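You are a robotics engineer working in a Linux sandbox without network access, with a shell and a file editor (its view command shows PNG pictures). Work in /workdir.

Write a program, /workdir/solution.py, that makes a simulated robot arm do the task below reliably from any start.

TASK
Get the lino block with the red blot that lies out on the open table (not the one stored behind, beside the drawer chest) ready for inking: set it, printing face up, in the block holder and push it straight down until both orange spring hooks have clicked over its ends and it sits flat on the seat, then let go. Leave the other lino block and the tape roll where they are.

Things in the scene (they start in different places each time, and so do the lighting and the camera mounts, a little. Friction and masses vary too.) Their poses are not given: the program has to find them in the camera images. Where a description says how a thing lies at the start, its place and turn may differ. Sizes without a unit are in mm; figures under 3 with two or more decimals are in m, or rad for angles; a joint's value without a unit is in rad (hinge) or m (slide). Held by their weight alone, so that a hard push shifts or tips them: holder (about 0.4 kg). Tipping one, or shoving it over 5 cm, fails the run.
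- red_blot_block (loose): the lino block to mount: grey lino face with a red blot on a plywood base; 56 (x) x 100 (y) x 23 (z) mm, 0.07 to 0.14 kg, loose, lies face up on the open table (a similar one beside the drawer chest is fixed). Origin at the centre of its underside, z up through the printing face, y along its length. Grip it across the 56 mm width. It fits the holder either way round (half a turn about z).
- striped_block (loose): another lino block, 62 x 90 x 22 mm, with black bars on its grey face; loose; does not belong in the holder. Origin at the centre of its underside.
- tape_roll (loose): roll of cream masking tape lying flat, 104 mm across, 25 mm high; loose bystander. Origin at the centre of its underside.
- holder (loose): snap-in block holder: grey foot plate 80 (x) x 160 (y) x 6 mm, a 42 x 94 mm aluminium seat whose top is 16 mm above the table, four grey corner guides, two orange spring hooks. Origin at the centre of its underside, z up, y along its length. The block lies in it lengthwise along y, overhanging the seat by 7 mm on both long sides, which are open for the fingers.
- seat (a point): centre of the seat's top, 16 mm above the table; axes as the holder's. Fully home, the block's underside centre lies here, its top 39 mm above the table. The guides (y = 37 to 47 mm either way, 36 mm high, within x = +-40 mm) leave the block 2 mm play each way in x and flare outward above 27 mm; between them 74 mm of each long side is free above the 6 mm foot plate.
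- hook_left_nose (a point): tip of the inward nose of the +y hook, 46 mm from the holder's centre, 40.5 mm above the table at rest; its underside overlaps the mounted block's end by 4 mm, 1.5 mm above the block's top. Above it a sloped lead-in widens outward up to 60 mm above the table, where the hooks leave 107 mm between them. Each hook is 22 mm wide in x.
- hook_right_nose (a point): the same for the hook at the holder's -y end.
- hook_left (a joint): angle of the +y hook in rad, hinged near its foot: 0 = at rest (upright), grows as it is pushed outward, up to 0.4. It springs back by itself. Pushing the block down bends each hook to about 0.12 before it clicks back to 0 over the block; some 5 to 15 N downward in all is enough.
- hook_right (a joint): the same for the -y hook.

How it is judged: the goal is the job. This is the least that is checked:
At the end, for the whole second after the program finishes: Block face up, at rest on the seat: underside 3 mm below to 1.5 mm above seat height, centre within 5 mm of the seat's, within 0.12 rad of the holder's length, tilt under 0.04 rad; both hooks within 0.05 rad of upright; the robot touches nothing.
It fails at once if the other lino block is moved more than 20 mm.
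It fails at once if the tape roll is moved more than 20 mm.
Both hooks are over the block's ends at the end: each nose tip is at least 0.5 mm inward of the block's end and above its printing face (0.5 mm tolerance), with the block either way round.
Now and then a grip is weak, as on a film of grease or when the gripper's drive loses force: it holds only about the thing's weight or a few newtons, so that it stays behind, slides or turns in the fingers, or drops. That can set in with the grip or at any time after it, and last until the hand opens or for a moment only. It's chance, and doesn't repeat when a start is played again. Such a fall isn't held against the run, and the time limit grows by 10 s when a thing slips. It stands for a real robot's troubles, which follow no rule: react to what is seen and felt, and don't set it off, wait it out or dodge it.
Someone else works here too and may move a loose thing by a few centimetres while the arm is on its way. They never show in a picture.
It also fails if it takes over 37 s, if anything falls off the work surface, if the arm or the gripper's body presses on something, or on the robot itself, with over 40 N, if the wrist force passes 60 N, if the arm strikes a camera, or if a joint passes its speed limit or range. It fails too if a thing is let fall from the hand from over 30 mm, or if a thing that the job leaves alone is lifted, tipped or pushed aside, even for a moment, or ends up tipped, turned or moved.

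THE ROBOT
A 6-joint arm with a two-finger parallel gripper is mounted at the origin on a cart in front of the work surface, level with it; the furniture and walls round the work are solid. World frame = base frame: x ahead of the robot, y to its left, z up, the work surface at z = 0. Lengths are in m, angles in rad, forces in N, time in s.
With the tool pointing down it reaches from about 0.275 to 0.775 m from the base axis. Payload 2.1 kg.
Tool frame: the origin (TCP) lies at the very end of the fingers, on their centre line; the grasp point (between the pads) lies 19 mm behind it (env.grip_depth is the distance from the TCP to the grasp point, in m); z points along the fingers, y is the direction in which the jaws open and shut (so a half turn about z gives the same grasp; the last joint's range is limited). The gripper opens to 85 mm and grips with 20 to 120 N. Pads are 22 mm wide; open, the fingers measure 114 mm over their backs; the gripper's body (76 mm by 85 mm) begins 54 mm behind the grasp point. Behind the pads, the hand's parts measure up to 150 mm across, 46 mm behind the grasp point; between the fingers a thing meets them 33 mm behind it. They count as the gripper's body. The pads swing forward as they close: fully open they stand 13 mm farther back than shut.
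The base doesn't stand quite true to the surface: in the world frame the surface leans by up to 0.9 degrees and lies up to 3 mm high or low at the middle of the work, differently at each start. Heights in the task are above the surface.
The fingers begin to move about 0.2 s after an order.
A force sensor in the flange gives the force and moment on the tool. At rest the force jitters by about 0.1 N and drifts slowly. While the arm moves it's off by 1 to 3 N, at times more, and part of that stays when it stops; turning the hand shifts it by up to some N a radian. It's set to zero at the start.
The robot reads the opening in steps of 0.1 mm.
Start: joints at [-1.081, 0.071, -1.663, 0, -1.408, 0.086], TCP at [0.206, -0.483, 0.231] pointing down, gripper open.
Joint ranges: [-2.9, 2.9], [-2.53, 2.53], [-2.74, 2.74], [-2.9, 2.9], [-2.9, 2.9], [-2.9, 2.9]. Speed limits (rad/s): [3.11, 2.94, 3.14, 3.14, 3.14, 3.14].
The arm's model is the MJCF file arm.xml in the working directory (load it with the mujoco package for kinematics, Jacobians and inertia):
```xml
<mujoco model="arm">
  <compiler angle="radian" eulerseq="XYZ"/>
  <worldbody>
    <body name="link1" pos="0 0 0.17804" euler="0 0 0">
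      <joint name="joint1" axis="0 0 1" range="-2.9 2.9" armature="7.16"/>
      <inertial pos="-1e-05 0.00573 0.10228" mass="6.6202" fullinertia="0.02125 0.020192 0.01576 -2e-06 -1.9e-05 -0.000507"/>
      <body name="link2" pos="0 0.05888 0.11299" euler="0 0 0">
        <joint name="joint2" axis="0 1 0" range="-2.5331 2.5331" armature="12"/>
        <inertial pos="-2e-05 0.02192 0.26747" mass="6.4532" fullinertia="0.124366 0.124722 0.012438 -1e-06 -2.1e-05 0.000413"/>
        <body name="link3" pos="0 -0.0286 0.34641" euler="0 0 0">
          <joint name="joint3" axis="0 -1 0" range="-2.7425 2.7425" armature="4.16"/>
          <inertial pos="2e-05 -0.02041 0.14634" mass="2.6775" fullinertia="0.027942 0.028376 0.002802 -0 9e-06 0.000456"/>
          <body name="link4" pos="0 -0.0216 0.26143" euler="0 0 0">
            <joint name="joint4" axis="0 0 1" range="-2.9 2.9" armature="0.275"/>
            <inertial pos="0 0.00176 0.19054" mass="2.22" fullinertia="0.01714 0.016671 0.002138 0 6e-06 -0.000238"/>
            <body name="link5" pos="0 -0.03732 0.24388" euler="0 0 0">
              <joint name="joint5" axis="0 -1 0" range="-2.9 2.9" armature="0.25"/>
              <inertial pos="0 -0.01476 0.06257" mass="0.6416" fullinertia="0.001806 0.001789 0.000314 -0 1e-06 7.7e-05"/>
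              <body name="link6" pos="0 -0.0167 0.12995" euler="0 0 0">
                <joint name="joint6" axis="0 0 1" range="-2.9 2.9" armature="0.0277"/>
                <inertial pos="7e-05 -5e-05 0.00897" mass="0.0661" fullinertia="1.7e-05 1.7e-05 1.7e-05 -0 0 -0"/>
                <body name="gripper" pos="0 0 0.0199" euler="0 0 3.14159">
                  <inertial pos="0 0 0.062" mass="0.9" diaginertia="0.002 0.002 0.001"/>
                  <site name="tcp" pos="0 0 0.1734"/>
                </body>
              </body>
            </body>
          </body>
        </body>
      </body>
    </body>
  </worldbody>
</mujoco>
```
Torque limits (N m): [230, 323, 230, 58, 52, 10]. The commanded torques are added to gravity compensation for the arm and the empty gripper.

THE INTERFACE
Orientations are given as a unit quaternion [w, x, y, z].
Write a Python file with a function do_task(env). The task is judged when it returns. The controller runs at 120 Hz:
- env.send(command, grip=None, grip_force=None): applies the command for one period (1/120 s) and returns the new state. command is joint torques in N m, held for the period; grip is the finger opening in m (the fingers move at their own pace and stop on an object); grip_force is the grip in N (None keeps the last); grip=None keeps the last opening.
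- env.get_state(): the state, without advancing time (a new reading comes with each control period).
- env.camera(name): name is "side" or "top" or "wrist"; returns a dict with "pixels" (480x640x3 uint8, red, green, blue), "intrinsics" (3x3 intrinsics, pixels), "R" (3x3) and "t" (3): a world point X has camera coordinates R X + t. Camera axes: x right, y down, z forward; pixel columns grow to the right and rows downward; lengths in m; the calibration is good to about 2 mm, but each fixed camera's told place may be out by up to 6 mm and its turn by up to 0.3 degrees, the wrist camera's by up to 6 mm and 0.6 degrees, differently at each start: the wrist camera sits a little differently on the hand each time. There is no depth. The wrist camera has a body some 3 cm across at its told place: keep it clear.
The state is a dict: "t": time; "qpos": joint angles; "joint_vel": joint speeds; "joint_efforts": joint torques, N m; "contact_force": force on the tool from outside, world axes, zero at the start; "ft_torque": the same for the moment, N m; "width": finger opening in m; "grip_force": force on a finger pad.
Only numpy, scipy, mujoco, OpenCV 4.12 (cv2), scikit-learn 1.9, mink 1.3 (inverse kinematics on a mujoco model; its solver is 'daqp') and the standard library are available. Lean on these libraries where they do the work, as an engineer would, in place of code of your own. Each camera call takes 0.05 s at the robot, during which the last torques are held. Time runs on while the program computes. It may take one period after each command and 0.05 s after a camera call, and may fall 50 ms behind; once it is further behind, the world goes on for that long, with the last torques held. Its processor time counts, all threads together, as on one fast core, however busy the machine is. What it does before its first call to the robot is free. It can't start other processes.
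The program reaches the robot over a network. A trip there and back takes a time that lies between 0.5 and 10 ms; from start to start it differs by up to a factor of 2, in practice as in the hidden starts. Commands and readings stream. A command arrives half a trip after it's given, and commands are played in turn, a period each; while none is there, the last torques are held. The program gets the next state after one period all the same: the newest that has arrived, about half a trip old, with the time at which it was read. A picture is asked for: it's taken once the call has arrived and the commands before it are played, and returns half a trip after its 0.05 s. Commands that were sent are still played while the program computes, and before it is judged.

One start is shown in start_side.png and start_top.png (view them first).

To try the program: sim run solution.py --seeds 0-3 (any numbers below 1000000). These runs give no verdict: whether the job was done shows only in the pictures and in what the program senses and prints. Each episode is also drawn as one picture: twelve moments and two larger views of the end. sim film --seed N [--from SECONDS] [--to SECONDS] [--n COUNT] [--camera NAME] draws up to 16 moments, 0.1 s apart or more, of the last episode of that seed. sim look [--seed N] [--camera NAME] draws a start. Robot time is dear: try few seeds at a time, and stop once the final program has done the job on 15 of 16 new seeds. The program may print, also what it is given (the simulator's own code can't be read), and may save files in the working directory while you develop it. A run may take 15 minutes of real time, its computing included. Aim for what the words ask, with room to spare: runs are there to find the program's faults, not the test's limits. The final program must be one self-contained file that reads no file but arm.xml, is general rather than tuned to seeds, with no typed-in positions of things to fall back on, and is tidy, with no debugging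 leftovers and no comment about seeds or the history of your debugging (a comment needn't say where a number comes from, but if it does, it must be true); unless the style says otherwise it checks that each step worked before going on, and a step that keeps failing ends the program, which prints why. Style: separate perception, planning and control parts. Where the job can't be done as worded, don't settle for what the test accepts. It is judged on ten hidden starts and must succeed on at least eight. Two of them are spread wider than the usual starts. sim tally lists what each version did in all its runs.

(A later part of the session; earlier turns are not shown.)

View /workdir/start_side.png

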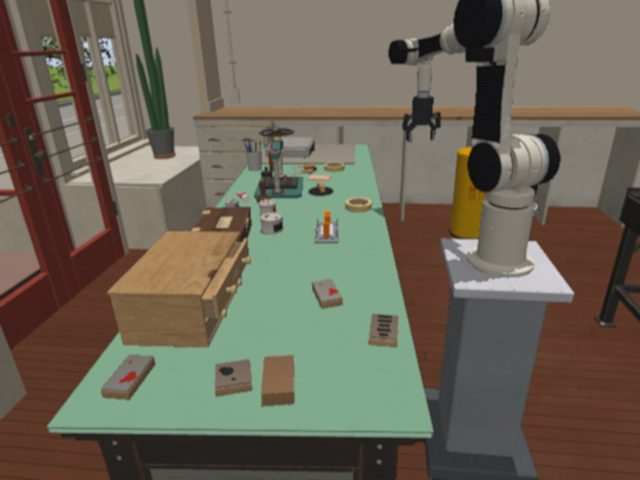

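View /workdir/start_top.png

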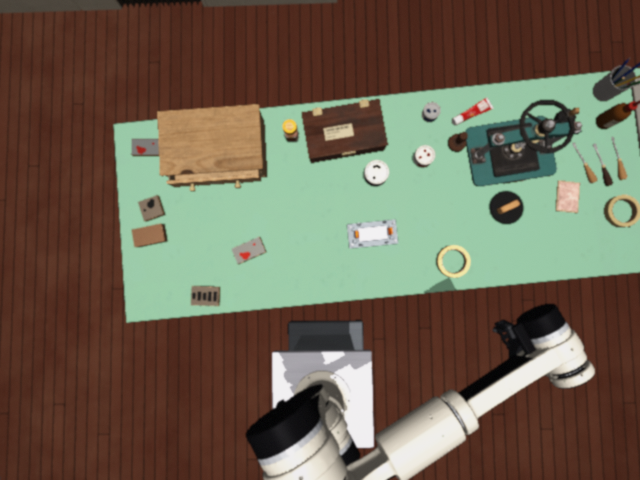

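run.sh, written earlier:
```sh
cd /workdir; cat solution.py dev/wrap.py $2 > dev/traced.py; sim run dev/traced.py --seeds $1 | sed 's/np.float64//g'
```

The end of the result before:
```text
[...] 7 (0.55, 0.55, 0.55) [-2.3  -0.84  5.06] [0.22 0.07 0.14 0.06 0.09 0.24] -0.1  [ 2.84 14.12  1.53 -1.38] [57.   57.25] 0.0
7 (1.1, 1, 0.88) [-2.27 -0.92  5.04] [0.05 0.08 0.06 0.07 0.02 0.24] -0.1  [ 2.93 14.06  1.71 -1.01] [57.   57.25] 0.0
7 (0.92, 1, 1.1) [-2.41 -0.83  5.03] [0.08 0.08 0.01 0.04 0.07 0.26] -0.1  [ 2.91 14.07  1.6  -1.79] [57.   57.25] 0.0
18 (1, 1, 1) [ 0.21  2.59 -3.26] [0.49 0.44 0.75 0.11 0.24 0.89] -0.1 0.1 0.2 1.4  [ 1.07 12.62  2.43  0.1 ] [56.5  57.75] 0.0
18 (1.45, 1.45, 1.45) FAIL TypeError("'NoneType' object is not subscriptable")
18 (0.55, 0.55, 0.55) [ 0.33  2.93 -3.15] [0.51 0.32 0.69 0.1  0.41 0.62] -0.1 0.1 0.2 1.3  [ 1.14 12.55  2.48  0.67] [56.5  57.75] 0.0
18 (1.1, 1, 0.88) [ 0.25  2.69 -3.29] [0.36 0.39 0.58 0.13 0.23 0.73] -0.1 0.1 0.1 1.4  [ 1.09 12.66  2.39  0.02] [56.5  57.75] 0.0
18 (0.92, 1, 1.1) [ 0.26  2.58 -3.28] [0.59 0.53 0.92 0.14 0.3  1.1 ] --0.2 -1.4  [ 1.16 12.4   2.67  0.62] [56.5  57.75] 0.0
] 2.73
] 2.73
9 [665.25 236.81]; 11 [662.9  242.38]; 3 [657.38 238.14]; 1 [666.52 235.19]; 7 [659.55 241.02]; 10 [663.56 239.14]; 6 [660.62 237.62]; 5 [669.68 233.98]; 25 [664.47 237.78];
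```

```bash
cd /workdir; PYTHONPATH=dev python - <<'E'
from ed import edit
edit([
("""        change = np.linalg.norm(colours - np.median(colours[known[:, 0], 0], axis=0), axis=2)
""","""        own = colours[:, :3].mean(axis=1)
        known[:, 0] &= np.linalg.norm(own - np.median(own[known[:, 0]], axis=0), axis=1) < 0.05
        change = np.linalg.norm(colours - own[:, None], axis=2)
"""),
])
E
python dev/off10.py
```

```text
25 (1, 1, 1) [-1.54 -3.01 -0.34] [0.69 0.2  0.2  0.12 0.97 0.53] -0.4 0.6 0.7 0.8  [-1.07 13.7  -2.1  -0.07] [57. 57.] 0.0
25 (1.45, 1.45, 1.45) [-2.01 -3.21 -1.73] [0.38 0.38 0.43 0.26 0.32 0.62] -15.2 -3.4 1.4  [-0.53 14.89 -2.03  0.05] [57.5  57.25] 0.18
25 (0.55, 0.55, 0.55) [-1.54 -3.08 -0.41] [0.5  0.14 0.48 0.38 0.4  0.64] -0.4 0.6 0.8 0.9  [-1.02 13.92 -2.03 -0.26] [57. 57.] 0.01
25 (1.1, 1, 0.88) [-1.76 -3.02 -0.46] [1.34 0.42 0.52 0.22 1.66 0.87] -0.3 0.5 0.7 0.9  [-0.85 13.88 -1.61  0.65] [57. 57.] 0.0
25 (0.92, 1, 1.1) [-1.6  -2.98 -0.48] [0.8  0.32 0.12 0.1  1.08 0.75] -0.4 0.6 0.7 0.9  [-1.1  13.8  -2.06 -0.42] [57.   57.25] 0.0
21 (1, 1, 1) [-0.67 -3.64  0.83] [0.41 0.23 1.34 0.26 0.51 0.44] -0.4 0.4 0.5 1.0  [-0.88 14.44 -0.98 -0.12] [57.5  56.75] 0.0
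21 (1.45, 1.45, 1.45) [-0.88 -3.62  0.75] [0.36 0.35 1.24 0.21 0.5  0.77] -0.3 0.4 0.5 1.0  [-1.1  14.11 -1.52  0.48] [57.5 57. ] 0.0
21 (0.55, 0.55, 0.55) [-0.75 -3.76  0.68] [0.26 0.26 1.5  0.28 0.52 0.43] -0.5 0.4 0.6 1.0  [-1.05 14.17 -1.25 -0.38] [57.5 57. ] 0.0
21 (1.1, 1, 0.88) [-0.64 -3.61  0.85] [0.42 0.3  1.28 0.29 0.46 0.61] -0.3 0.4 0.5 1.0  [-0.86 14.59 -0.82 -0.32] [57.25 56.75] 0.0
21 (0.92, 1, 1.1) [-0.66 -3.58  0.83] [0.37 0.32 1.35 0.23 0.49 0.68] -0.4 0.4 0.5 0.9  [-0.99 14.32 -1.06  0.28] [57.25 57.  ] 0.0
7 (1, 1, 1) [-2.25 -0.92  4.99] [0.08 0.09 0.03 0.05 0.07 0.26] -0.1  [ 2.97 13.95  1.66 -1.84] [57.   57.25] 0.0
7 (1.45, 1.45, 1.45) [-2.29 -0.91  4.95] [0.08 0.07 0.02 0.04 0.06 0.22] -0.3  [ 3.02 14.02  1.9  -1.33] [57.   57.25] 0.0
7 (0.55, 0.55, 0.55) [-2.3  -0.82  5.1 ] [0.24 0.07 0.17 0.02 0.08 0.2 ] -0.1  [ 2.88 14.1   1.53 -1.22] [57.   57.25] 0.0
7 (1.1, 1, 0.88) [-2.26 -0.92  5.03] [0.07 0.07 0.07 0.04 0.04 0.22] -0.1  [ 2.97 14.04  1.74 -0.91] [57.   57.25] 0.0
7 (0.92, 1, 1.1) [-2.34 -0.77  5.07] [0.1  0.07 0.02 0.03 0.06 0.23] -0.1  [ 2.96 14.06  1.64 -1.41] [57.   57.25] 0.0
18 (1, 1, 1) [ 0.3   2.71 -3.15] [0.44 0.45 0.71 0.1  0.18 0.93] -0.3 0.2 0.1 1.4  [ 1.17 12.51  2.48 -0.31] [56.5  57.75] 0.0
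18 (1.45, 1.45, 1.45) FAIL TypeError("'NoneType' object is not subscriptable")
18 (0.55, 0.55, 0.55) [ 0.53  3.01 -3.08] [0.49 0.42 0.72 0.12 0.38 0.84] -0.3 0.3 0.0 1.2  [ 1.38 12.23  2.72  0.56] [56.75 57.75] 0.0
18 (1.1, 1, 0.88) [ 0.32  2.74 -3.18] [0.46 0.46 0.72 0.16 0.27 0.86] -0.3 0.3 0.1 1.3  [ 1.29 12.27  2.56 -0.12] [56.5  57.75] 0.0
18 (0.92, 1, 1.1) [ 0.21  2.66 -3.16] [0.53 0.61 0.9  0.15 0.18 1.28] -1.3 1.3 1.6 0.5  [ 1.23 12.29  2.73  0.35] [56.5  57.75] 0.0
```

```bash
cd /workdir; PYTHONPATH=dev python - <<'E'
from ed import edit
s=open('solution.py').read()
cut=lambda a,b:s[s.index(a):s.index(b)]
edit([
(cut("# A rectangular thing","\n\ndef white_bal"),'''# A rectangular thing: the size and height of its top, how far down its sides share the top's
# colour, the radius of its edges, how much a step in greenness and in warmth counts as its
# outline, and the colour of its marks. A mark is (x, z, patch size, coloured share of the patch).
Shape = namedtuple("Shape", "size top skirt rounding contrast colour marks")
BLOCK_SHAPE = Shape(LINO, BLOCK[2], 0.003, 0.0, (1.0, 1.0), "red",
                    [(0.0, BLOCK[2], (0.07, 0.056), 0.08)])
HOLDER_SHAPE = Shape(PLATE[:2], PLATE[2], PLATE[2], 0.0015, (0.65, 0.0), "orange",
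                     [(x, 0.05, (0.022, 0.03), 0.15) for x in (-HOOK_X, HOOK_X)])
'''),
("np.linalg.norm(colours - own[:, None], axis=2)","np.linalg.norm((colours - own[:, None]) * shape.contrast, axis=2)"),
])
E
python dev/off10.py; sim run solution.py --seeds 1003 | grep -v drawn
```

```text
25 (1, 1, 1) [-1.66 -3.16  0.01] [0.18 0.09 0.19 0.08 0.16 0.33] -0.4 0.6 0.7 0.8  [-1.07 13.34 -2.06 -0.11] [57. 57.] 0.0
25 (1.45, 1.45, 1.45) [-1.43 -3.02 -0.73] [0.37 0.3  0.39 0.26 0.3  0.45] ----- [-0.67 14.1  -1.92  0.12] [57.25 57.  ] 0.18
25 (0.55, 0.55, 0.55) [-1.53 -3.16 -0.03] [0.58 0.13 0.49 0.28 0.49 0.55] -0.4 0.7 0.8 0.9  [-1.1  13.53 -2.12 -0.48] [57. 57.] 0.01
25 (1.1, 1, 0.88) [-1.83 -3.2  -0.  ] [1.06 0.13 0.76 0.27 1.14 0.47] -0.4 0.7 0.7 0.8  [-0.84 13.47 -1.57  0.68] [57. 57.] 0.0
25 (0.92, 1, 1.1) [-1.68 -3.13 -0.08] [0.17 0.18 0.14 0.12 0.19 0.51] -0.3 0.6 0.6 0.8  [-1.09 13.44 -2.02 -0.44] [57. 57.] 0.0
21 (1, 1, 1) [-0.6  -3.91  1.25] [0.42 0.24 1.31 0.25 0.51 0.46] -0.3 0.3 0.5 1.1  [-0.93 14.13 -0.99 -0.11] [57.25 56.75] 0.0
21 (1.45, 1.45, 1.45) [-0.93 -3.77  1.13] [0.34 0.35 1.27 0.23 0.52 0.78] -0.3 0.4 0.5 1.0  [-1.13 13.81 -1.52  0.45] [57.5  56.75] 0.0
21 (0.55, 0.55, 0.55) [-0.7  -3.93  1.09] [0.33 0.24 1.45 0.27 0.5  0.39] -0.4 0.3 0.5 1.1  [-1.13 13.76 -1.3  -0.38] [57.25 56.75] 0.0
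21 (1.1, 1, 0.88) [-0.56 -3.82  1.24] [0.45 0.31 1.22 0.28 0.43 0.63] -0.3 0.4 0.5 1.0  [-0.98 14.18 -0.99 -0.35] [57.25 56.75] 0.0
21 (0.92, 1, 1.1) [-0.62 -3.81  1.23] [0.37 0.3  1.34 0.26 0.49 0.64] -0.4 0.3 0.5 1.0  [-0.92 14.16 -0.9   0.14] [57.25 56.75] 0.0
7 (1, 1, 1) [-2.35 -0.76  5.44] [0.08 0.08 0.03 0.05 0.06 0.24] -0.1  [ 2.98 13.69  1.75 -1.58] [57.   57.25] 0.0
7 (1.45, 1.45, 1.45) [-2.43 -0.75  5.38] [0.09 0.07 0.03 0.04 0.05 0.22] -0.2  [ 3.1  13.74  2.14 -0.98] [57.   57.25] 0.0
7 (0.55, 0.55, 0.55) [-2.39 -0.77  5.47] [0.22 0.05 0.15 0.03 0.09 0.17] -0.1  [ 2.82 13.88  1.5  -1.04] [57.   57.25] 0.0
7 (1.1, 1, 0.88) [-2.34 -0.81  5.42] [0.08 0.07 0.06 0.05 0.05 0.22] -0.1  [ 2.97 13.77  1.8  -0.79] [56.75 57.25] 0.0
7 (0.92, 1, 1.1) [-2.36 -0.75  5.5 ] [0.1  0.06 0.02 0.02 0.06 0.22] -0.2  [ 2.95 13.82  1.71 -1.1 ] [57.   57.25] 0.0
18 (1, 1, 1) [ 0.32  2.46 -2.84] [0.47 0.47 0.74 0.11 0.19 0.96] -0.2 0.2 0.2 1.5  [ 1.14 12.2   2.47 -0.3 ] [56.25 57.75] 0.0
18 (1.45, 1.45, 1.45) FAIL TypeError("'NoneType' object is not subscriptable")
18 (0.55, 0.55, 0.55) [ 0.47  2.8  -2.75] [0.58 0.45 0.83 0.14 0.37 0.92] -0.3 0.3 0.1 1.3  [ 1.42 11.74  2.78  0.64] [56.5  57.75] 0.0
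18 (1.1, 1, 0.88) [ 0.32  2.49 -2.84] [0.48 0.5  0.78 0.17 0.23 0.96] -0.4 0.3 0.2 1.4  [ 1.27 11.92  2.58 -0.16] [56.25 57.75] 0.0
18 (0.92, 1, 1.1) [ 0.23  2.48 -2.86] [0.55 0.61 0.93 0.15 0.2  1.28] -0.2 0.3 0.2 1.5  [ 1.21 12.01  2.74  0.48] [56.25 57.75] 0.0
seed 1003: ran (22.69 s, 2.07 s of it while the program computed)
  peaks (forces smoothed over 0.04 s; joint_speed as a share of its limit): {'wrist_N': 14.89, 'joint_speed': 0.71}; upsets: ['red_blot_block was moved 34 mm at 6.0 s']
  printed:
    Done: the block sits on the seat and both hooks have sprung back over it.
1 run
```

```bash
cd /workdir; awk 'length>100' solution.py; md5sum solution.py; sim run solution.py --seeds 2000-2007 | grep -v drawn; python dev/ends.py 2000 2007
```

View /workdir/m.png

```text
0c85d8e8ff73c4a6358e4c0cb2860a00  solution.py
seed 2000: ran (18.99 s, 2.01 s of it while the program computed)
  peaks (forces smoothed over 0.04 s; joint_speed as a share of its limit): {'wrist_N': 15.03, 'joint_speed': 0.71}; upsets: ['red_blot_block was moved 18 mm at 2.6 s']
  printed:
    Stopped: the block can't be found with its printing face up.
seed 2001: ran (20.02 s, 2.38 s of it while the program computed)
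  peaks (forces smoothed over 0.04 s; joint_speed as a share of its limit): {'wrist_N': 17.24, 'joint_speed': 0.71}
  printed:
    Done: the block sits on the seat and both hooks have sprung back over it.
seed 2002: ran (18.63 s, 2.02 s of it while the program computed)
  peaks (forces smoothed over 0.04 s; joint_speed as a share of its limit): {'wrist_N': 17.36, 'joint_speed': 0.69}
  printed:
    Done: the block sits on the seat and both hooks have sprung back over it.
seed 2003: ran (18.78 s, 1.87 s of it while the program computed)
  peaks (forces smoothed over 0.04 s; joint_speed as a share of its limit): {'wrist_N': 18.63, 'joint_speed': 0.71}
  printed:
    Done: the block sits on the seat and both hooks have sprung back over it.
seed 2004: ran (19.59 s, 2.11 s of it while the program computed)
  peaks (forces smoothed over 0.04 s; joint_speed as a share of its limit): {'wrist_N': 15.55, 'joint_speed': 0.71}; upsets: ['red_blot_block was moved 35 mm at 4.8 s']
  printed:
    Done: the block sits on the seat and both hooks have sprung back over it.
seed 2005: ran (20.22 s, 2.04 s of it while the program computed)
  peaks (forces smoothed over 0.04 s; joint_speed as a share of its limit): {'wrist_N': 16.82, 'joint_speed': 0.72}; upsets: ['red_blot_block was moved 27 mm at 5.0 s']
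  printed:
    Done: the block sits on the seat and both hooks have sprung back over it.
seed 2006: ran (17.92 s, 2.01 s of it while the program computed)
  peaks (forces smoothed over 0.04 s; joint_speed as a share of its limit): {'wrist_N': 14.81, 'joint_speed': 0.69}; upsets: ['red_blot_block was moved 24 mm at 4.2 s']
  printed:
    Done: the block sits on the seat and both hooks have sprung back over it.
seed 2007: ran (20.19 s, 2.23 s of it while the program computed)
  peaks (forces smoothed over 0.04 s; joint_speed as a share of its limit): {'wrist_N': 18.03, 'joint_speed': 0.71}; upsets: ['red_blot_block was moved 34 mm at 4.9 s']
  printed:
    Done: the block sits on the seat and both hooks have sprung back over it.
8 run
```

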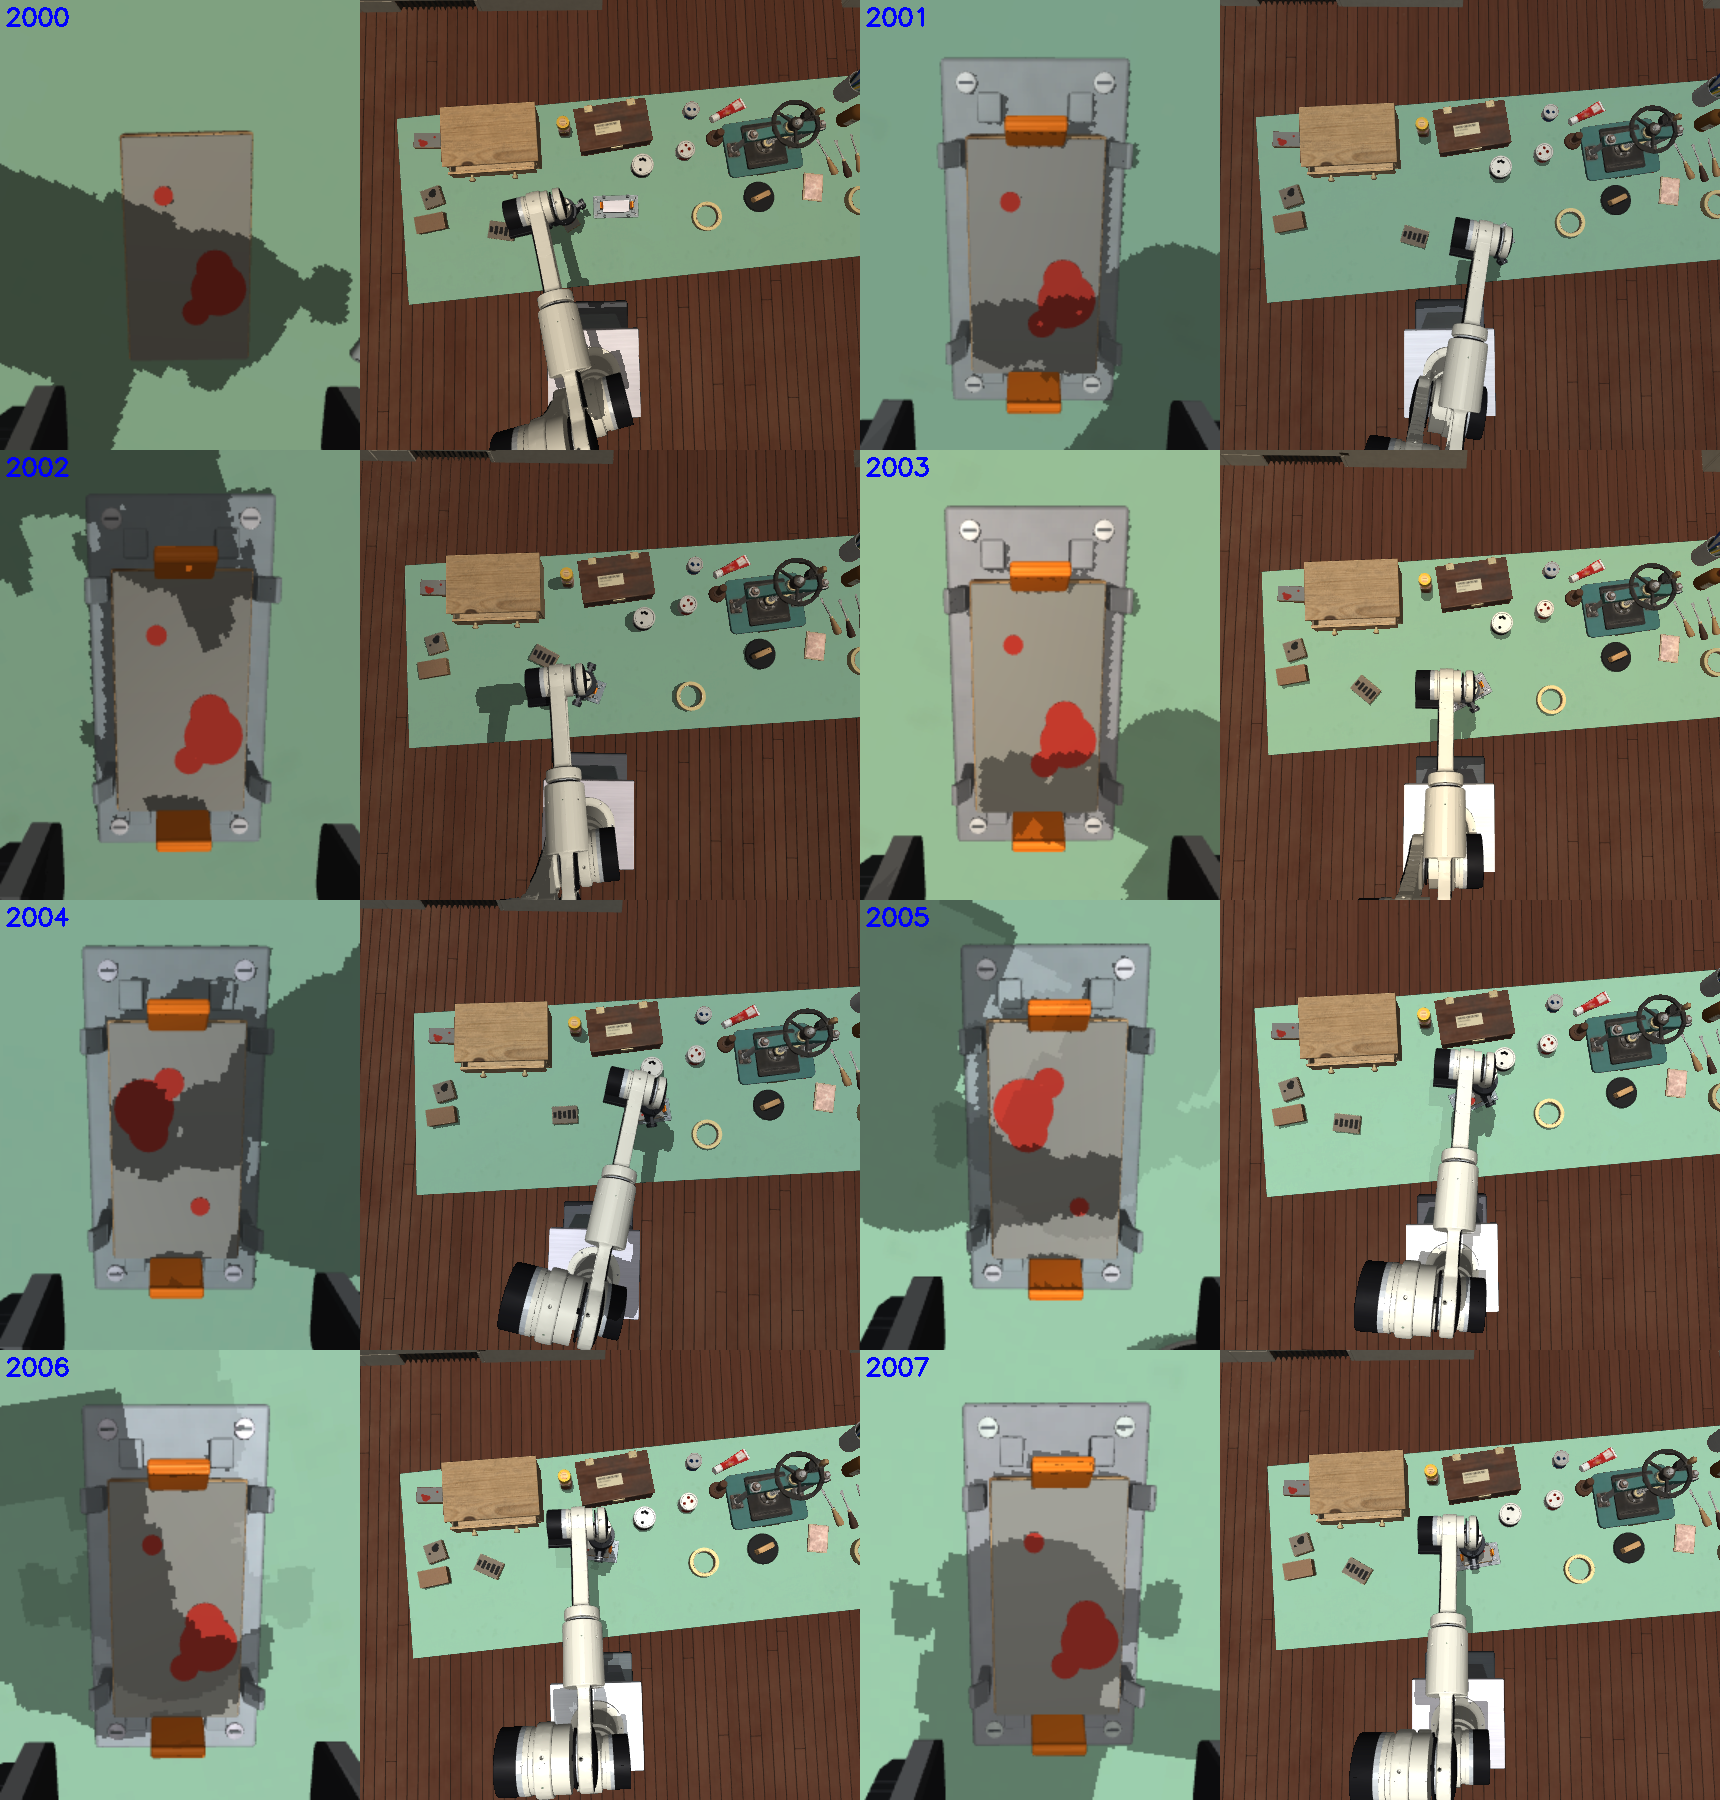

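```bash
cd /workdir; bash dev/run.sh 2000; sed -i 's/load(25)/load(26)/; s/(4,5,6)/(4,6,-1)/' dev/off9.py; python dev/off9.py; python - <<'E'
import sys; sys.path.insert(0,'dev')
from off3 import *
for n in (26,25,21,7,6,10,3):
    P,S,V,h,b=load(n); o=[]
    for i in (4,6):
        v=V(i); m=cv2.erode((v.vivid&(v.chroma[...,0]<-.4*v.chroma[...,1])&(v.known>0)).astype(np.uint8),np.ones((7,7)))>0; m[:,:250]=0; m[:,420:]=0; m[:150]=0; c=v.chroma[m]; o+=[np.percentile(c[:,0]/c[:,1],[1,50,99]),np.percentile(c[:,1],[1,99])]
    v=V(3); m=cv2.erode((v.vivid&(v.known>0)).astype(np.uint8),np.ones((5,5)))>0; m[:,:290]=0;m[:,370:]=0;m[330:]=0; c=v.chroma[m]; print(n,*o,'hook',np.percentile(c[:,0]/c[:,1],[1,50,99]))
E
```

View /workdir/m.png

```text
seed 2000: ran (20.4 s, 2.33 s of it while the program computed)
  peaks (forces smoothed over 0.04 s; joint_speed as a share of its limit): {'wrist_N': 18.32, 'joint_speed': 0.72}; upsets: ['red_blot_block was moved 18 mm at 2.6 s']
  printed:
    4.4 study_holder None ([580.0, -91.0, 2.7, -89.7, 0.6, -0.0], ([1.0, -1.4, 3.1, -0.3, -0.4, -0.3], [1.7, -1.0, 0.0]), (56.8))
    6.2 study_block None ([547.8, 84.4, 0.5, 31.5, -0.4, -0.8], ([-0.1, -0.8, 2.7, -0.0, -0.1, -0.1], [1.4, -1.5, -0.0]))
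    9.2 grasp None ([0.3, 0.3, -0.0, 0.1, -1.3, -0.5], 0.05382)
    9.8 check_grip 0.0 [0.1, 0.3, -0.2, 0.1, -1.3, -0.5]
    11.6 check_grip 0.0 [0.4, 0.5, 0.1, 0.1, -1.2, 0.0]
    12.4 check_grip 0.0 [0.4, 0.5, 0.1, 0.1, -1.2, 0.1]
    12.4 line_up None [579.8, -90.9, 3.2, 90.2, -0.9, -0.0]
    14.1 check_grip 0.0 [0.3, 0.5, -0.1, -0.0, -1.4, 0.2]
    15.7 check_grip 0.0 [-0.3, 0.3, -0.5, 0.0, -1.8, -0.3]
    17.1 check_grip 0.0 [-0.2, 0.4, -0.4, -0.0, -1.9, -0.0]
    17.1 insert None [-0.1, -0.2, 16.2, 0.2, -0.0, 0.0]
    18.8 inspect True ([1.0, -0.3, 13.0, -0.1, 2.2, -0.2], [580.0, -88.1, 3.1, 90.1, -0.9, -0.0], array([57. , 56.2]))
    Done: the block sits on the seat and both hooks have sprung back over it.
    data/r26.pkl
seed 2000 drawn, picture: /workdir/pics/film_46_2000.png
1 run
[86.51 85.81 79.99] [1.76 1.7  1.8 ]
[89.7  70.42 65.76] [ 5.02 18.45 18.43]
26 [-0.86 -0.73 -0.65] [0.2  0.33] [-0.9  -0.85 -0.74] [0.19 0.33] hook [-0.4  -0.28 -0.13]
25 [-0.86 -0.85 -0.79] [0.29 0.38] [-0.93 -0.85 -0.79] [0.3  0.36] hook [-0.28 -0.23 -0.14]
21 [-0.85 -0.83 -0.79] [0.32 0.34] [-0.9  -0.82 -0.74] [0.27 0.38] hook [-0.4  -0.31 -0.21]
7 [-0.87 -0.85 -0.82] [0.4  0.43] [-0.89 -0.85 -0.81] [0.4  0.45] hook [-0.29 -0.26  0.1 ]
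6 [-0.93 -0.89 -0.45] [0.17 0.41] [-0.92 -0.88 -0.84] [0.36 0.4 ] hook [-0.3  -0.26  0.2 ]
10 [-0.89 -0.87 -0.85] [0.38 0.4 ] [-0.89 -0.87 -0.84] [0.37 0.4 ] hook [-0.32 -0.3  -0.15]
3 [-0.88 -0.84 -0.76] [0.34 0.39] [-0.87 -0.82 -0.77] [0.33 0.37] hook [-0.3  -0.27  0.41]
```

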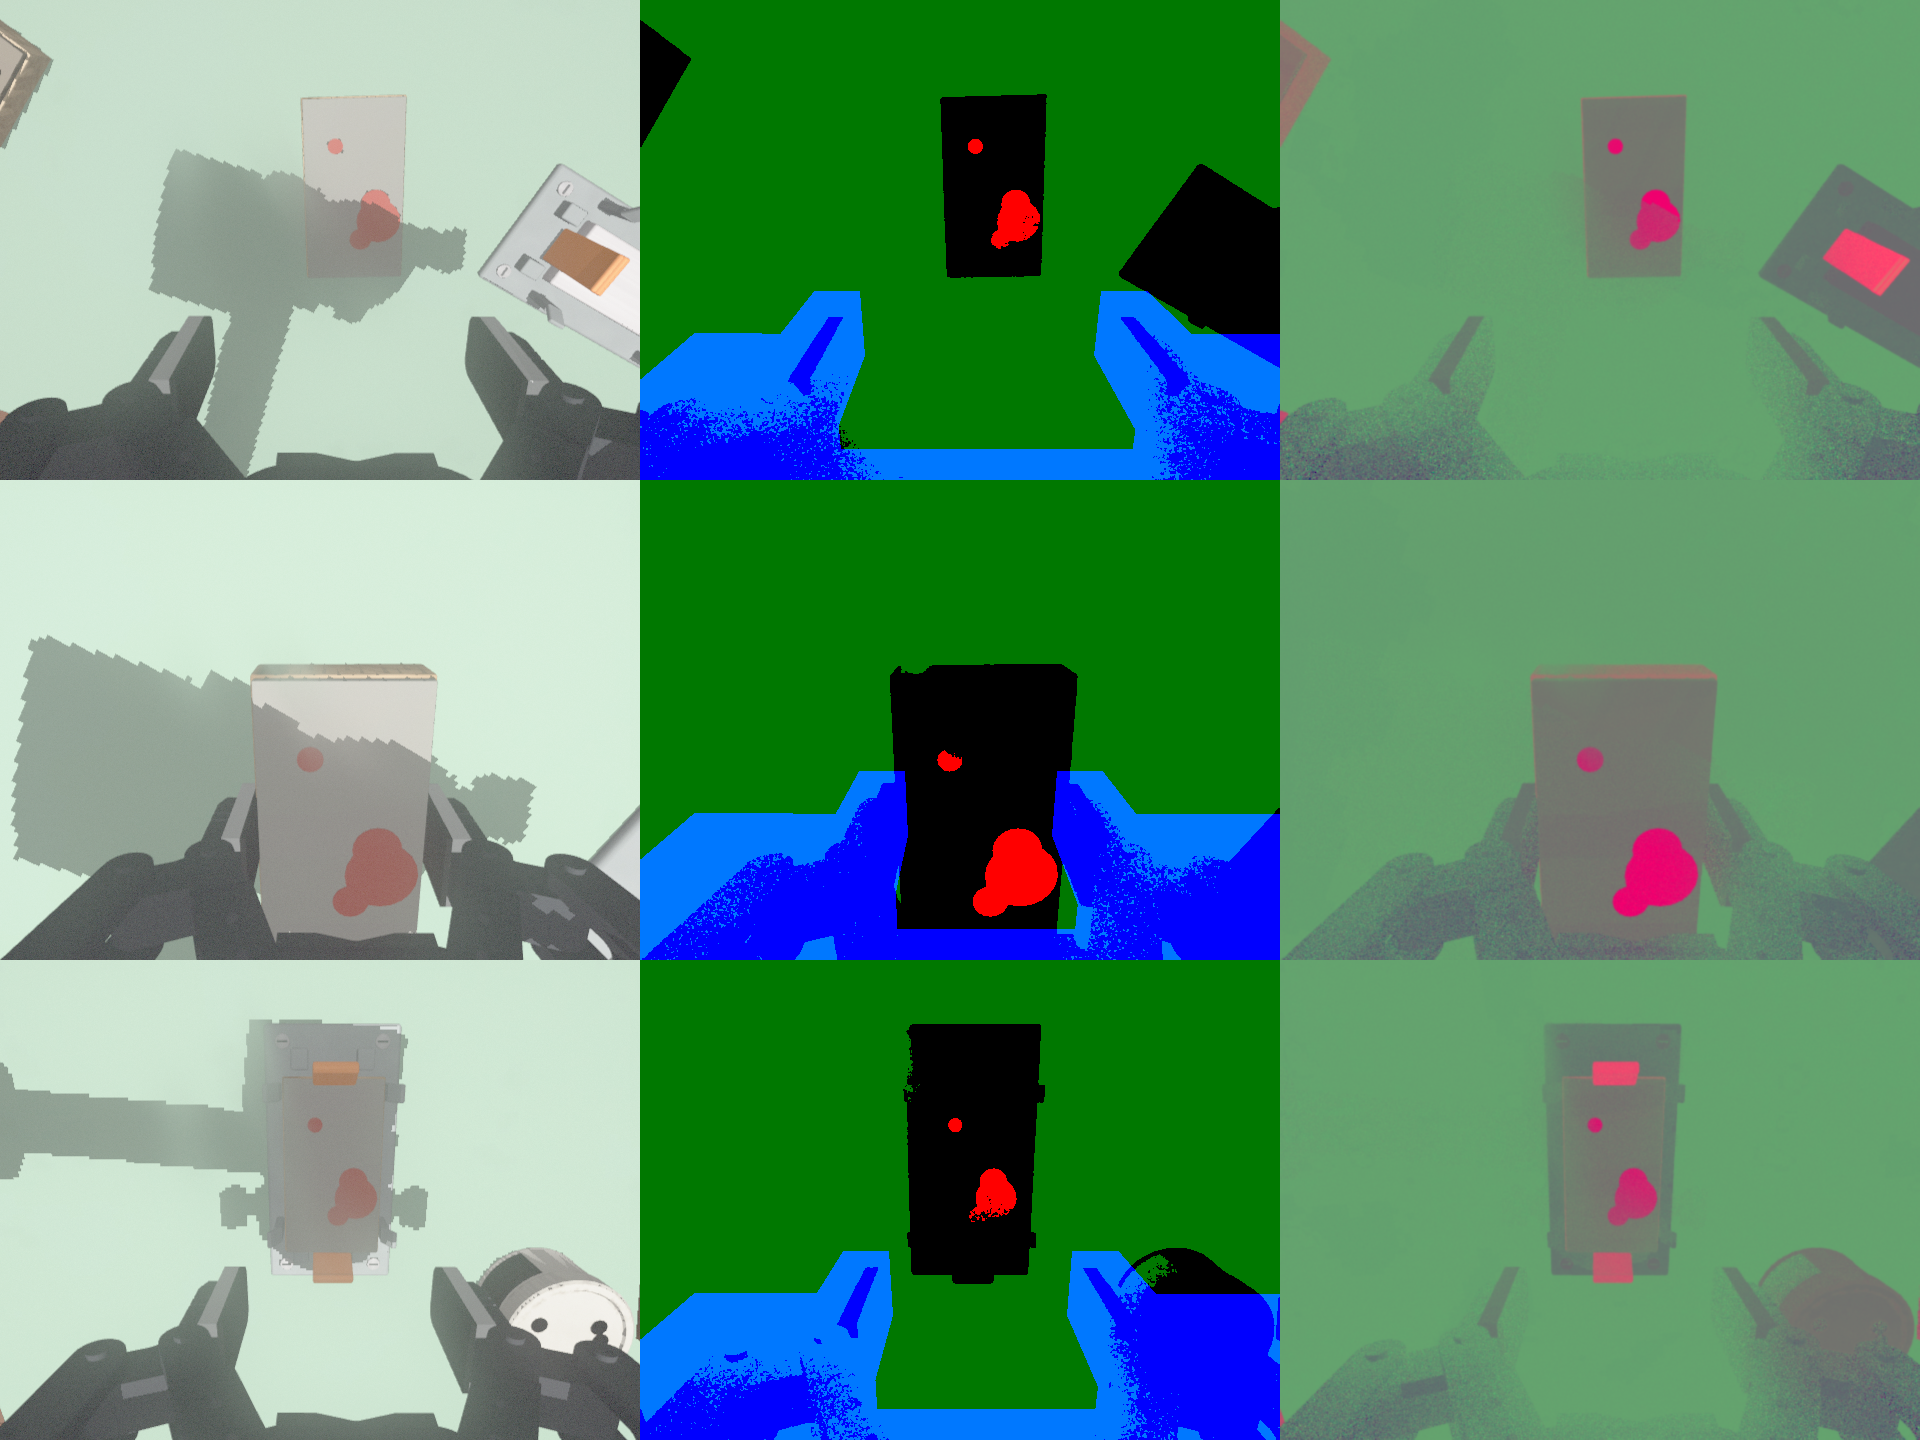

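```bash
cd /workdir; PYTHONPATH=dev python - <<'E'
from ed import edit
edit([
("np.interp(g, (215, 250), (0.075, 0.035))","np.interp(g, (130, 215, 250), (0.09, 0.075, 0.035))"),
("(warm > 0.16) & ~self.dark","(warm > 0.13) & ~self.dark"),
("""        self.red = self.vivid & (green < -0.65 * warm)
""","""        redness, yellowness = (warm - green) / 2, (warm + green) / 2
        # Haze on the lens weakens red unevenly, so its rim is put at half the nearby peak.
        half_peak = cv2.dilate(redness, np.ones((5, 5), np.uint8)) / 2
        self.red = (redness > np.maximum(0.045, half_peak)) & (yellowness < 0.062) & ~self.dark
"""),
("view.vivid & ~view.red","view.vivid"),
("""            if height is None:
                self.survey_again()
""","""            if height is None:
                self.survey_again()
                self.study_block()
"""),
])
E
python - <<'E'
s=open('dev/off10.py').read()
s=s.replace("def tone(p,g):\n","""def tone(p,g):
    if len(g)==2:
        a=cv2.resize(np.random.default_rng(g[1]).random((6,8)),(640,480),interpolation=cv2.INTER_CUBIC).clip(0,1)[...,None]*g[0]
        return (p*(1-a)+a*p.mean((0,1))*1.2).astype(np.uint8)
""").replace("(25,21,7,18)","(26,25,21,18,19)").replace("(1.45,1.45,1.45),(.55,.55,.55),(1.1,1,.88),(.92,1,1.1)","(.55,.55,.55),(1.1,1,.88),(.2,2),(.35,3),(.35,4)").replace("else (1.15,)*3","else (1,1,1)")
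open('dev/off10.py','w').write(s)
E
python dev/off10.py;  python dev/off6.py | grep -oE '\] [0-9.]+' | sort | head -2; python dev/off9.py; python - <<'E'
import sys,glob; sys.path.insert(0,'dev')
from off3 import *
for n,i in ((16,8),(8,8),(14,8),(13,8),(13,9),(12,8),(17,8)):
    P,S,V,h,b=load(n); T=M.tool(P[i]['s']['qpos'])@POINT_DOWN; t=time.time(); B=S.track_block(V(i),S.laid_flat(T)@shift(z=.076*(n==16))); print(n,None if B is None else f(relative(h,B)),time.time()-t)
E
```

View /workdir/m.png

```text
26 (1, 1, 1) [-0.14 -0.78  2.66] [0.56 0.25 0.61 0.06 0.7  0.48] -0.2 0.2 0.2 2.8  [-0.4  13.81 -1.29 -1.02] [57. 57.] 0.0
26 (0.55, 0.55, 0.55) [-0.32 -0.91  2.7 ] [0.46 0.17 0.48 0.05 0.73 0.34] -0.2 0.2 0.3 2.8  [-0.53 13.63 -1.69 -2.45] [57. 57.] 0.0
26 (1.1, 1, 0.88) [-0.15 -0.86  2.63] [0.49 0.18 0.5  0.07 0.73 0.37] -0.2 0.3 0.3 2.8  [-0.21 14.18 -0.97 -0.71] [57. 57.] 0.0
26 (0.2, 2) [-0.05 -0.69  2.74] [0.51 0.26 0.56 0.04 0.73 0.52] -0.1 0.2 0.3 2.7  [-0.35 13.87 -1.18 -0.92] [57.  56.5] 0.0
26 (0.35, 3) [-0.11 -0.71  2.67] [0.43 0.33 0.52 0.09 0.67 0.68] -0.1 0.2 0.2 2.7  [ 0.02 14.44 -0.48 -1.3 ] [57.  56.5] 0.0
26 (0.35, 4) [ 0.2  -0.73  2.83] [0.64 0.16 0.67 0.09 0.69 0.45] -0.1 0.1 0.1 2.6  [ 0.22 14.78 -0.15 -1.2 ] [57. 56.] 0.0
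25 (1, 1, 1) [-1.66 -3.15  0.01] [0.16 0.09 0.09 0.08 0.11 0.26] -0.4 0.6 0.7 0.8  [-1.05 13.4  -1.77 -0.32] [57. 57.] 0.0
25 (0.55, 0.55, 0.55) [-1.76 -3.07 -0.03] [0.19 0.14 0.16 0.17 0.15 0.41] -0.3 -0.7 - [-1.11 13.57 -1.78 -0.74] [57.25 57.  ] 0.17
25 (1.1, 1, 0.88) [-1.77 -3.12 -0.14] [0.19 0.15 0.14 0.08 0.21 0.41] -0.4 0.6 0.8 0.8  [-1.08 13.26 -1.84 -0.61] [57.25 57.  ] 0.0
25 (0.2, 2) [-1.55 -3.11 -0.03] [0.14 0.09 0.13 0.1  0.11 0.24] -0.5 0.7 0.8 0.8  [-0.94 13.45 -1.6  -0.74] [57. 57.] 0.0
25 (0.35, 3) [-1.37 -3.13 -0.09] [0.18 0.15 0.14 0.11 0.2  0.41] -0.6 0.9 1.0 1.0  [-0.92 13.48 -1.61 -0.78] [57. 57.] 0.0
25 (0.35, 4) [-1.31 -3.12 -0.03] [0.45 0.17 0.36 0.23 0.37 0.57] -0.6 0.9 1.0 0.9  [-0.31 13.88 -0.17 -2.53] [57.   56.75] 0.0
21 (1, 1, 1) [-0.6  -3.87  1.26] [0.42 0.19 1.37 0.26 0.31 0.41] -0.3 0.3 0.5 1.1  [-0.93 14.26 -1.07 -0.27] [57.25 56.75] 0.0
21 (0.55, 0.55, 0.55) [-1.04 -3.63  1.34] [0.29 0.17 1.52 0.26 0.3  0.27] -0.4 0.4 0.6 1.1  [-0.88 14.06 -0.64 -0.12] [57.25 57.  ] 0.0
21 (1.1, 1, 0.88) [-0.65 -3.72  1.21] [0.44 0.13 1.38 0.27 0.3  0.24] -0.4 0.4 0.5 1.0  [-1.04 13.95 -1.06 -0.09] [57.25 57.  ] 0.0
21 (0.2, 2) [-0.52 -3.82  1.19] [0.41 0.17 1.41 0.23 0.28 0.3 ] -0.4 0.4 0.5 1.0  [-1.2  13.71 -1.45 -0.32] [57.25 56.75] 0.0
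21 (0.35, 3) [-0.55 -3.82  1.07] [0.42 0.26 1.52 0.23 0.29 0.56] -0.3 0.4 0.5 1.1  [-1.14 13.88 -1.42 -0.47] [57.25 56.75] 0.0
21 (0.35, 4) [-0.57 -3.75  1.02] [0.53 0.32 1.83 0.21 0.51 0.68] -0.4 0.4 0.5 1.0  [-0.25 14.75  0.57 -2.69] [57.25 56.25] 0.0
18 (1, 1, 1) [ 0.32  2.46 -2.84] [0.16 0.25 0.2  0.05 0.26 0.31] -0.2 0.2 0.2 1.5  [ 1.18 12.19  2.64 -0.07] [56.25 57.75] 0.0
18 (0.55, 0.55, 0.55) FAIL UFuncTypeError(<ufunc 'solve'>, 'same_kind', dtype('O'), dtype('float64'), 1)
18 (1.1, 1, 0.88) [ 0.3   2.53 -2.87] [0.16 0.34 0.23 0.13 0.26 0.42] -0.4 0.3 0.2 1.4  [ 1.25 12.07  2.77  0.55] [56.25 57.75] 0.0
18 (0.2, 2) [ 0.33  2.53 -2.87] [0.16 0.23 0.22 0.05 0.25 0.37] -0.3 0.3 0.2 1.4  [ 1.18 12.21  2.71  0.12] [56.25 57.75] 0.0
18 (0.35, 3) [ 0.32  2.6  -2.87] [0.09 0.25 0.16 0.05 0.18 0.44] -0.3 0.2 0.1 1.4  [ 1.04 12.53  2.51  0.16] [56.25 57.75] 0.0
18 (0.35, 4) [ 0.31  2.5  -2.88] [0.18 0.23 0.29 0.04 0.27 0.45] -0.3 0.3 0.2 1.4  [ 0.76 12.71  2.02  1.31] [56.25 57.75] 0.0
19 (1, 1, 1) [-1.32 -3.89  1.6 ] [0.2  0.22 0.22 0.04 0.42 0.18] -0.1 0.1 0.2 2.4  [-0.38 14.97  0.38 -0.19] [56.75 58.  ] 0.0
19 (0.55, 0.55, 0.55) [-1.24 -3.99  1.57] [0.17 0.28 0.22 0.06 0.38 0.23] -0.1 0.1 0.3 2.5  [-0.52 14.88 -0.05  0.79] [56.75 58.  ] 0.0
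19 (1.1, 1, 0.88) [-1.28 -3.87  1.63] [0.22 0.3  0.31 0.07 0.45 0.3 ] -0.1 0.0 0.2 2.4  [-0.63 15.01 -0.12  0.68] [56.75 57.75] 0.0
19 (0.2, 2) [-1.31 -3.88  1.56] [0.18 0.21 0.24 0.06 0.43 0.14] -0.1 0.1 0.3 2.4  [-0.55 15.34  0.09 -0.04] [56.75 57.5 ] 0.0
19 (0.35, 3) [-1.47 -3.87  1.41] [0.22 0.24 0.27 0.08 0.47 0.18] -0.0 0.1 0.3 2.5  [-0.54 15.28  0.05  1.25] [56.75 57.5 ] 0.0
19 (0.35, 4) [-1.36 -3.98  1.38] [0.22 0.24 0.27 0.02 0.5  0.17] -0.0 0.1 0.3 2.5  [-0.5  15.18  0.2   1.45] [56.25 57.5 ] 0.0
] 2.72
] 2.72
[86.51 85.81 79.99] [1.76 1.7  1.8 ]
[89.7  70.42 65.76] [ 5.02 18.45 18.43]
16 [24.13 -0.4  52.54 -0.1  42.83 -0.19] 0.36334872245788574
8 [  10.47   19.11   27.97 -150.23  -13.77    3.83] 0.7295718193054199
14 [ 1.31  0.29 30.    0.57 16.81 -0.25] 0.25174546241760254
Traceback (most recent call last):
  File "<stdin>", line 4, in <module>
  File "/workdir/dev/off3.py", line 11, in load
    h=S.calibrate(h,looks); v=V(4); b,e=S.locate(v,BLOCK_SHAPE,b); b=S.calibrate(b,[(v,e)]); S.blot=Blot(v,b)
                                    ^^^
TypeError: cannot unpack non-iterable NoneType object
```

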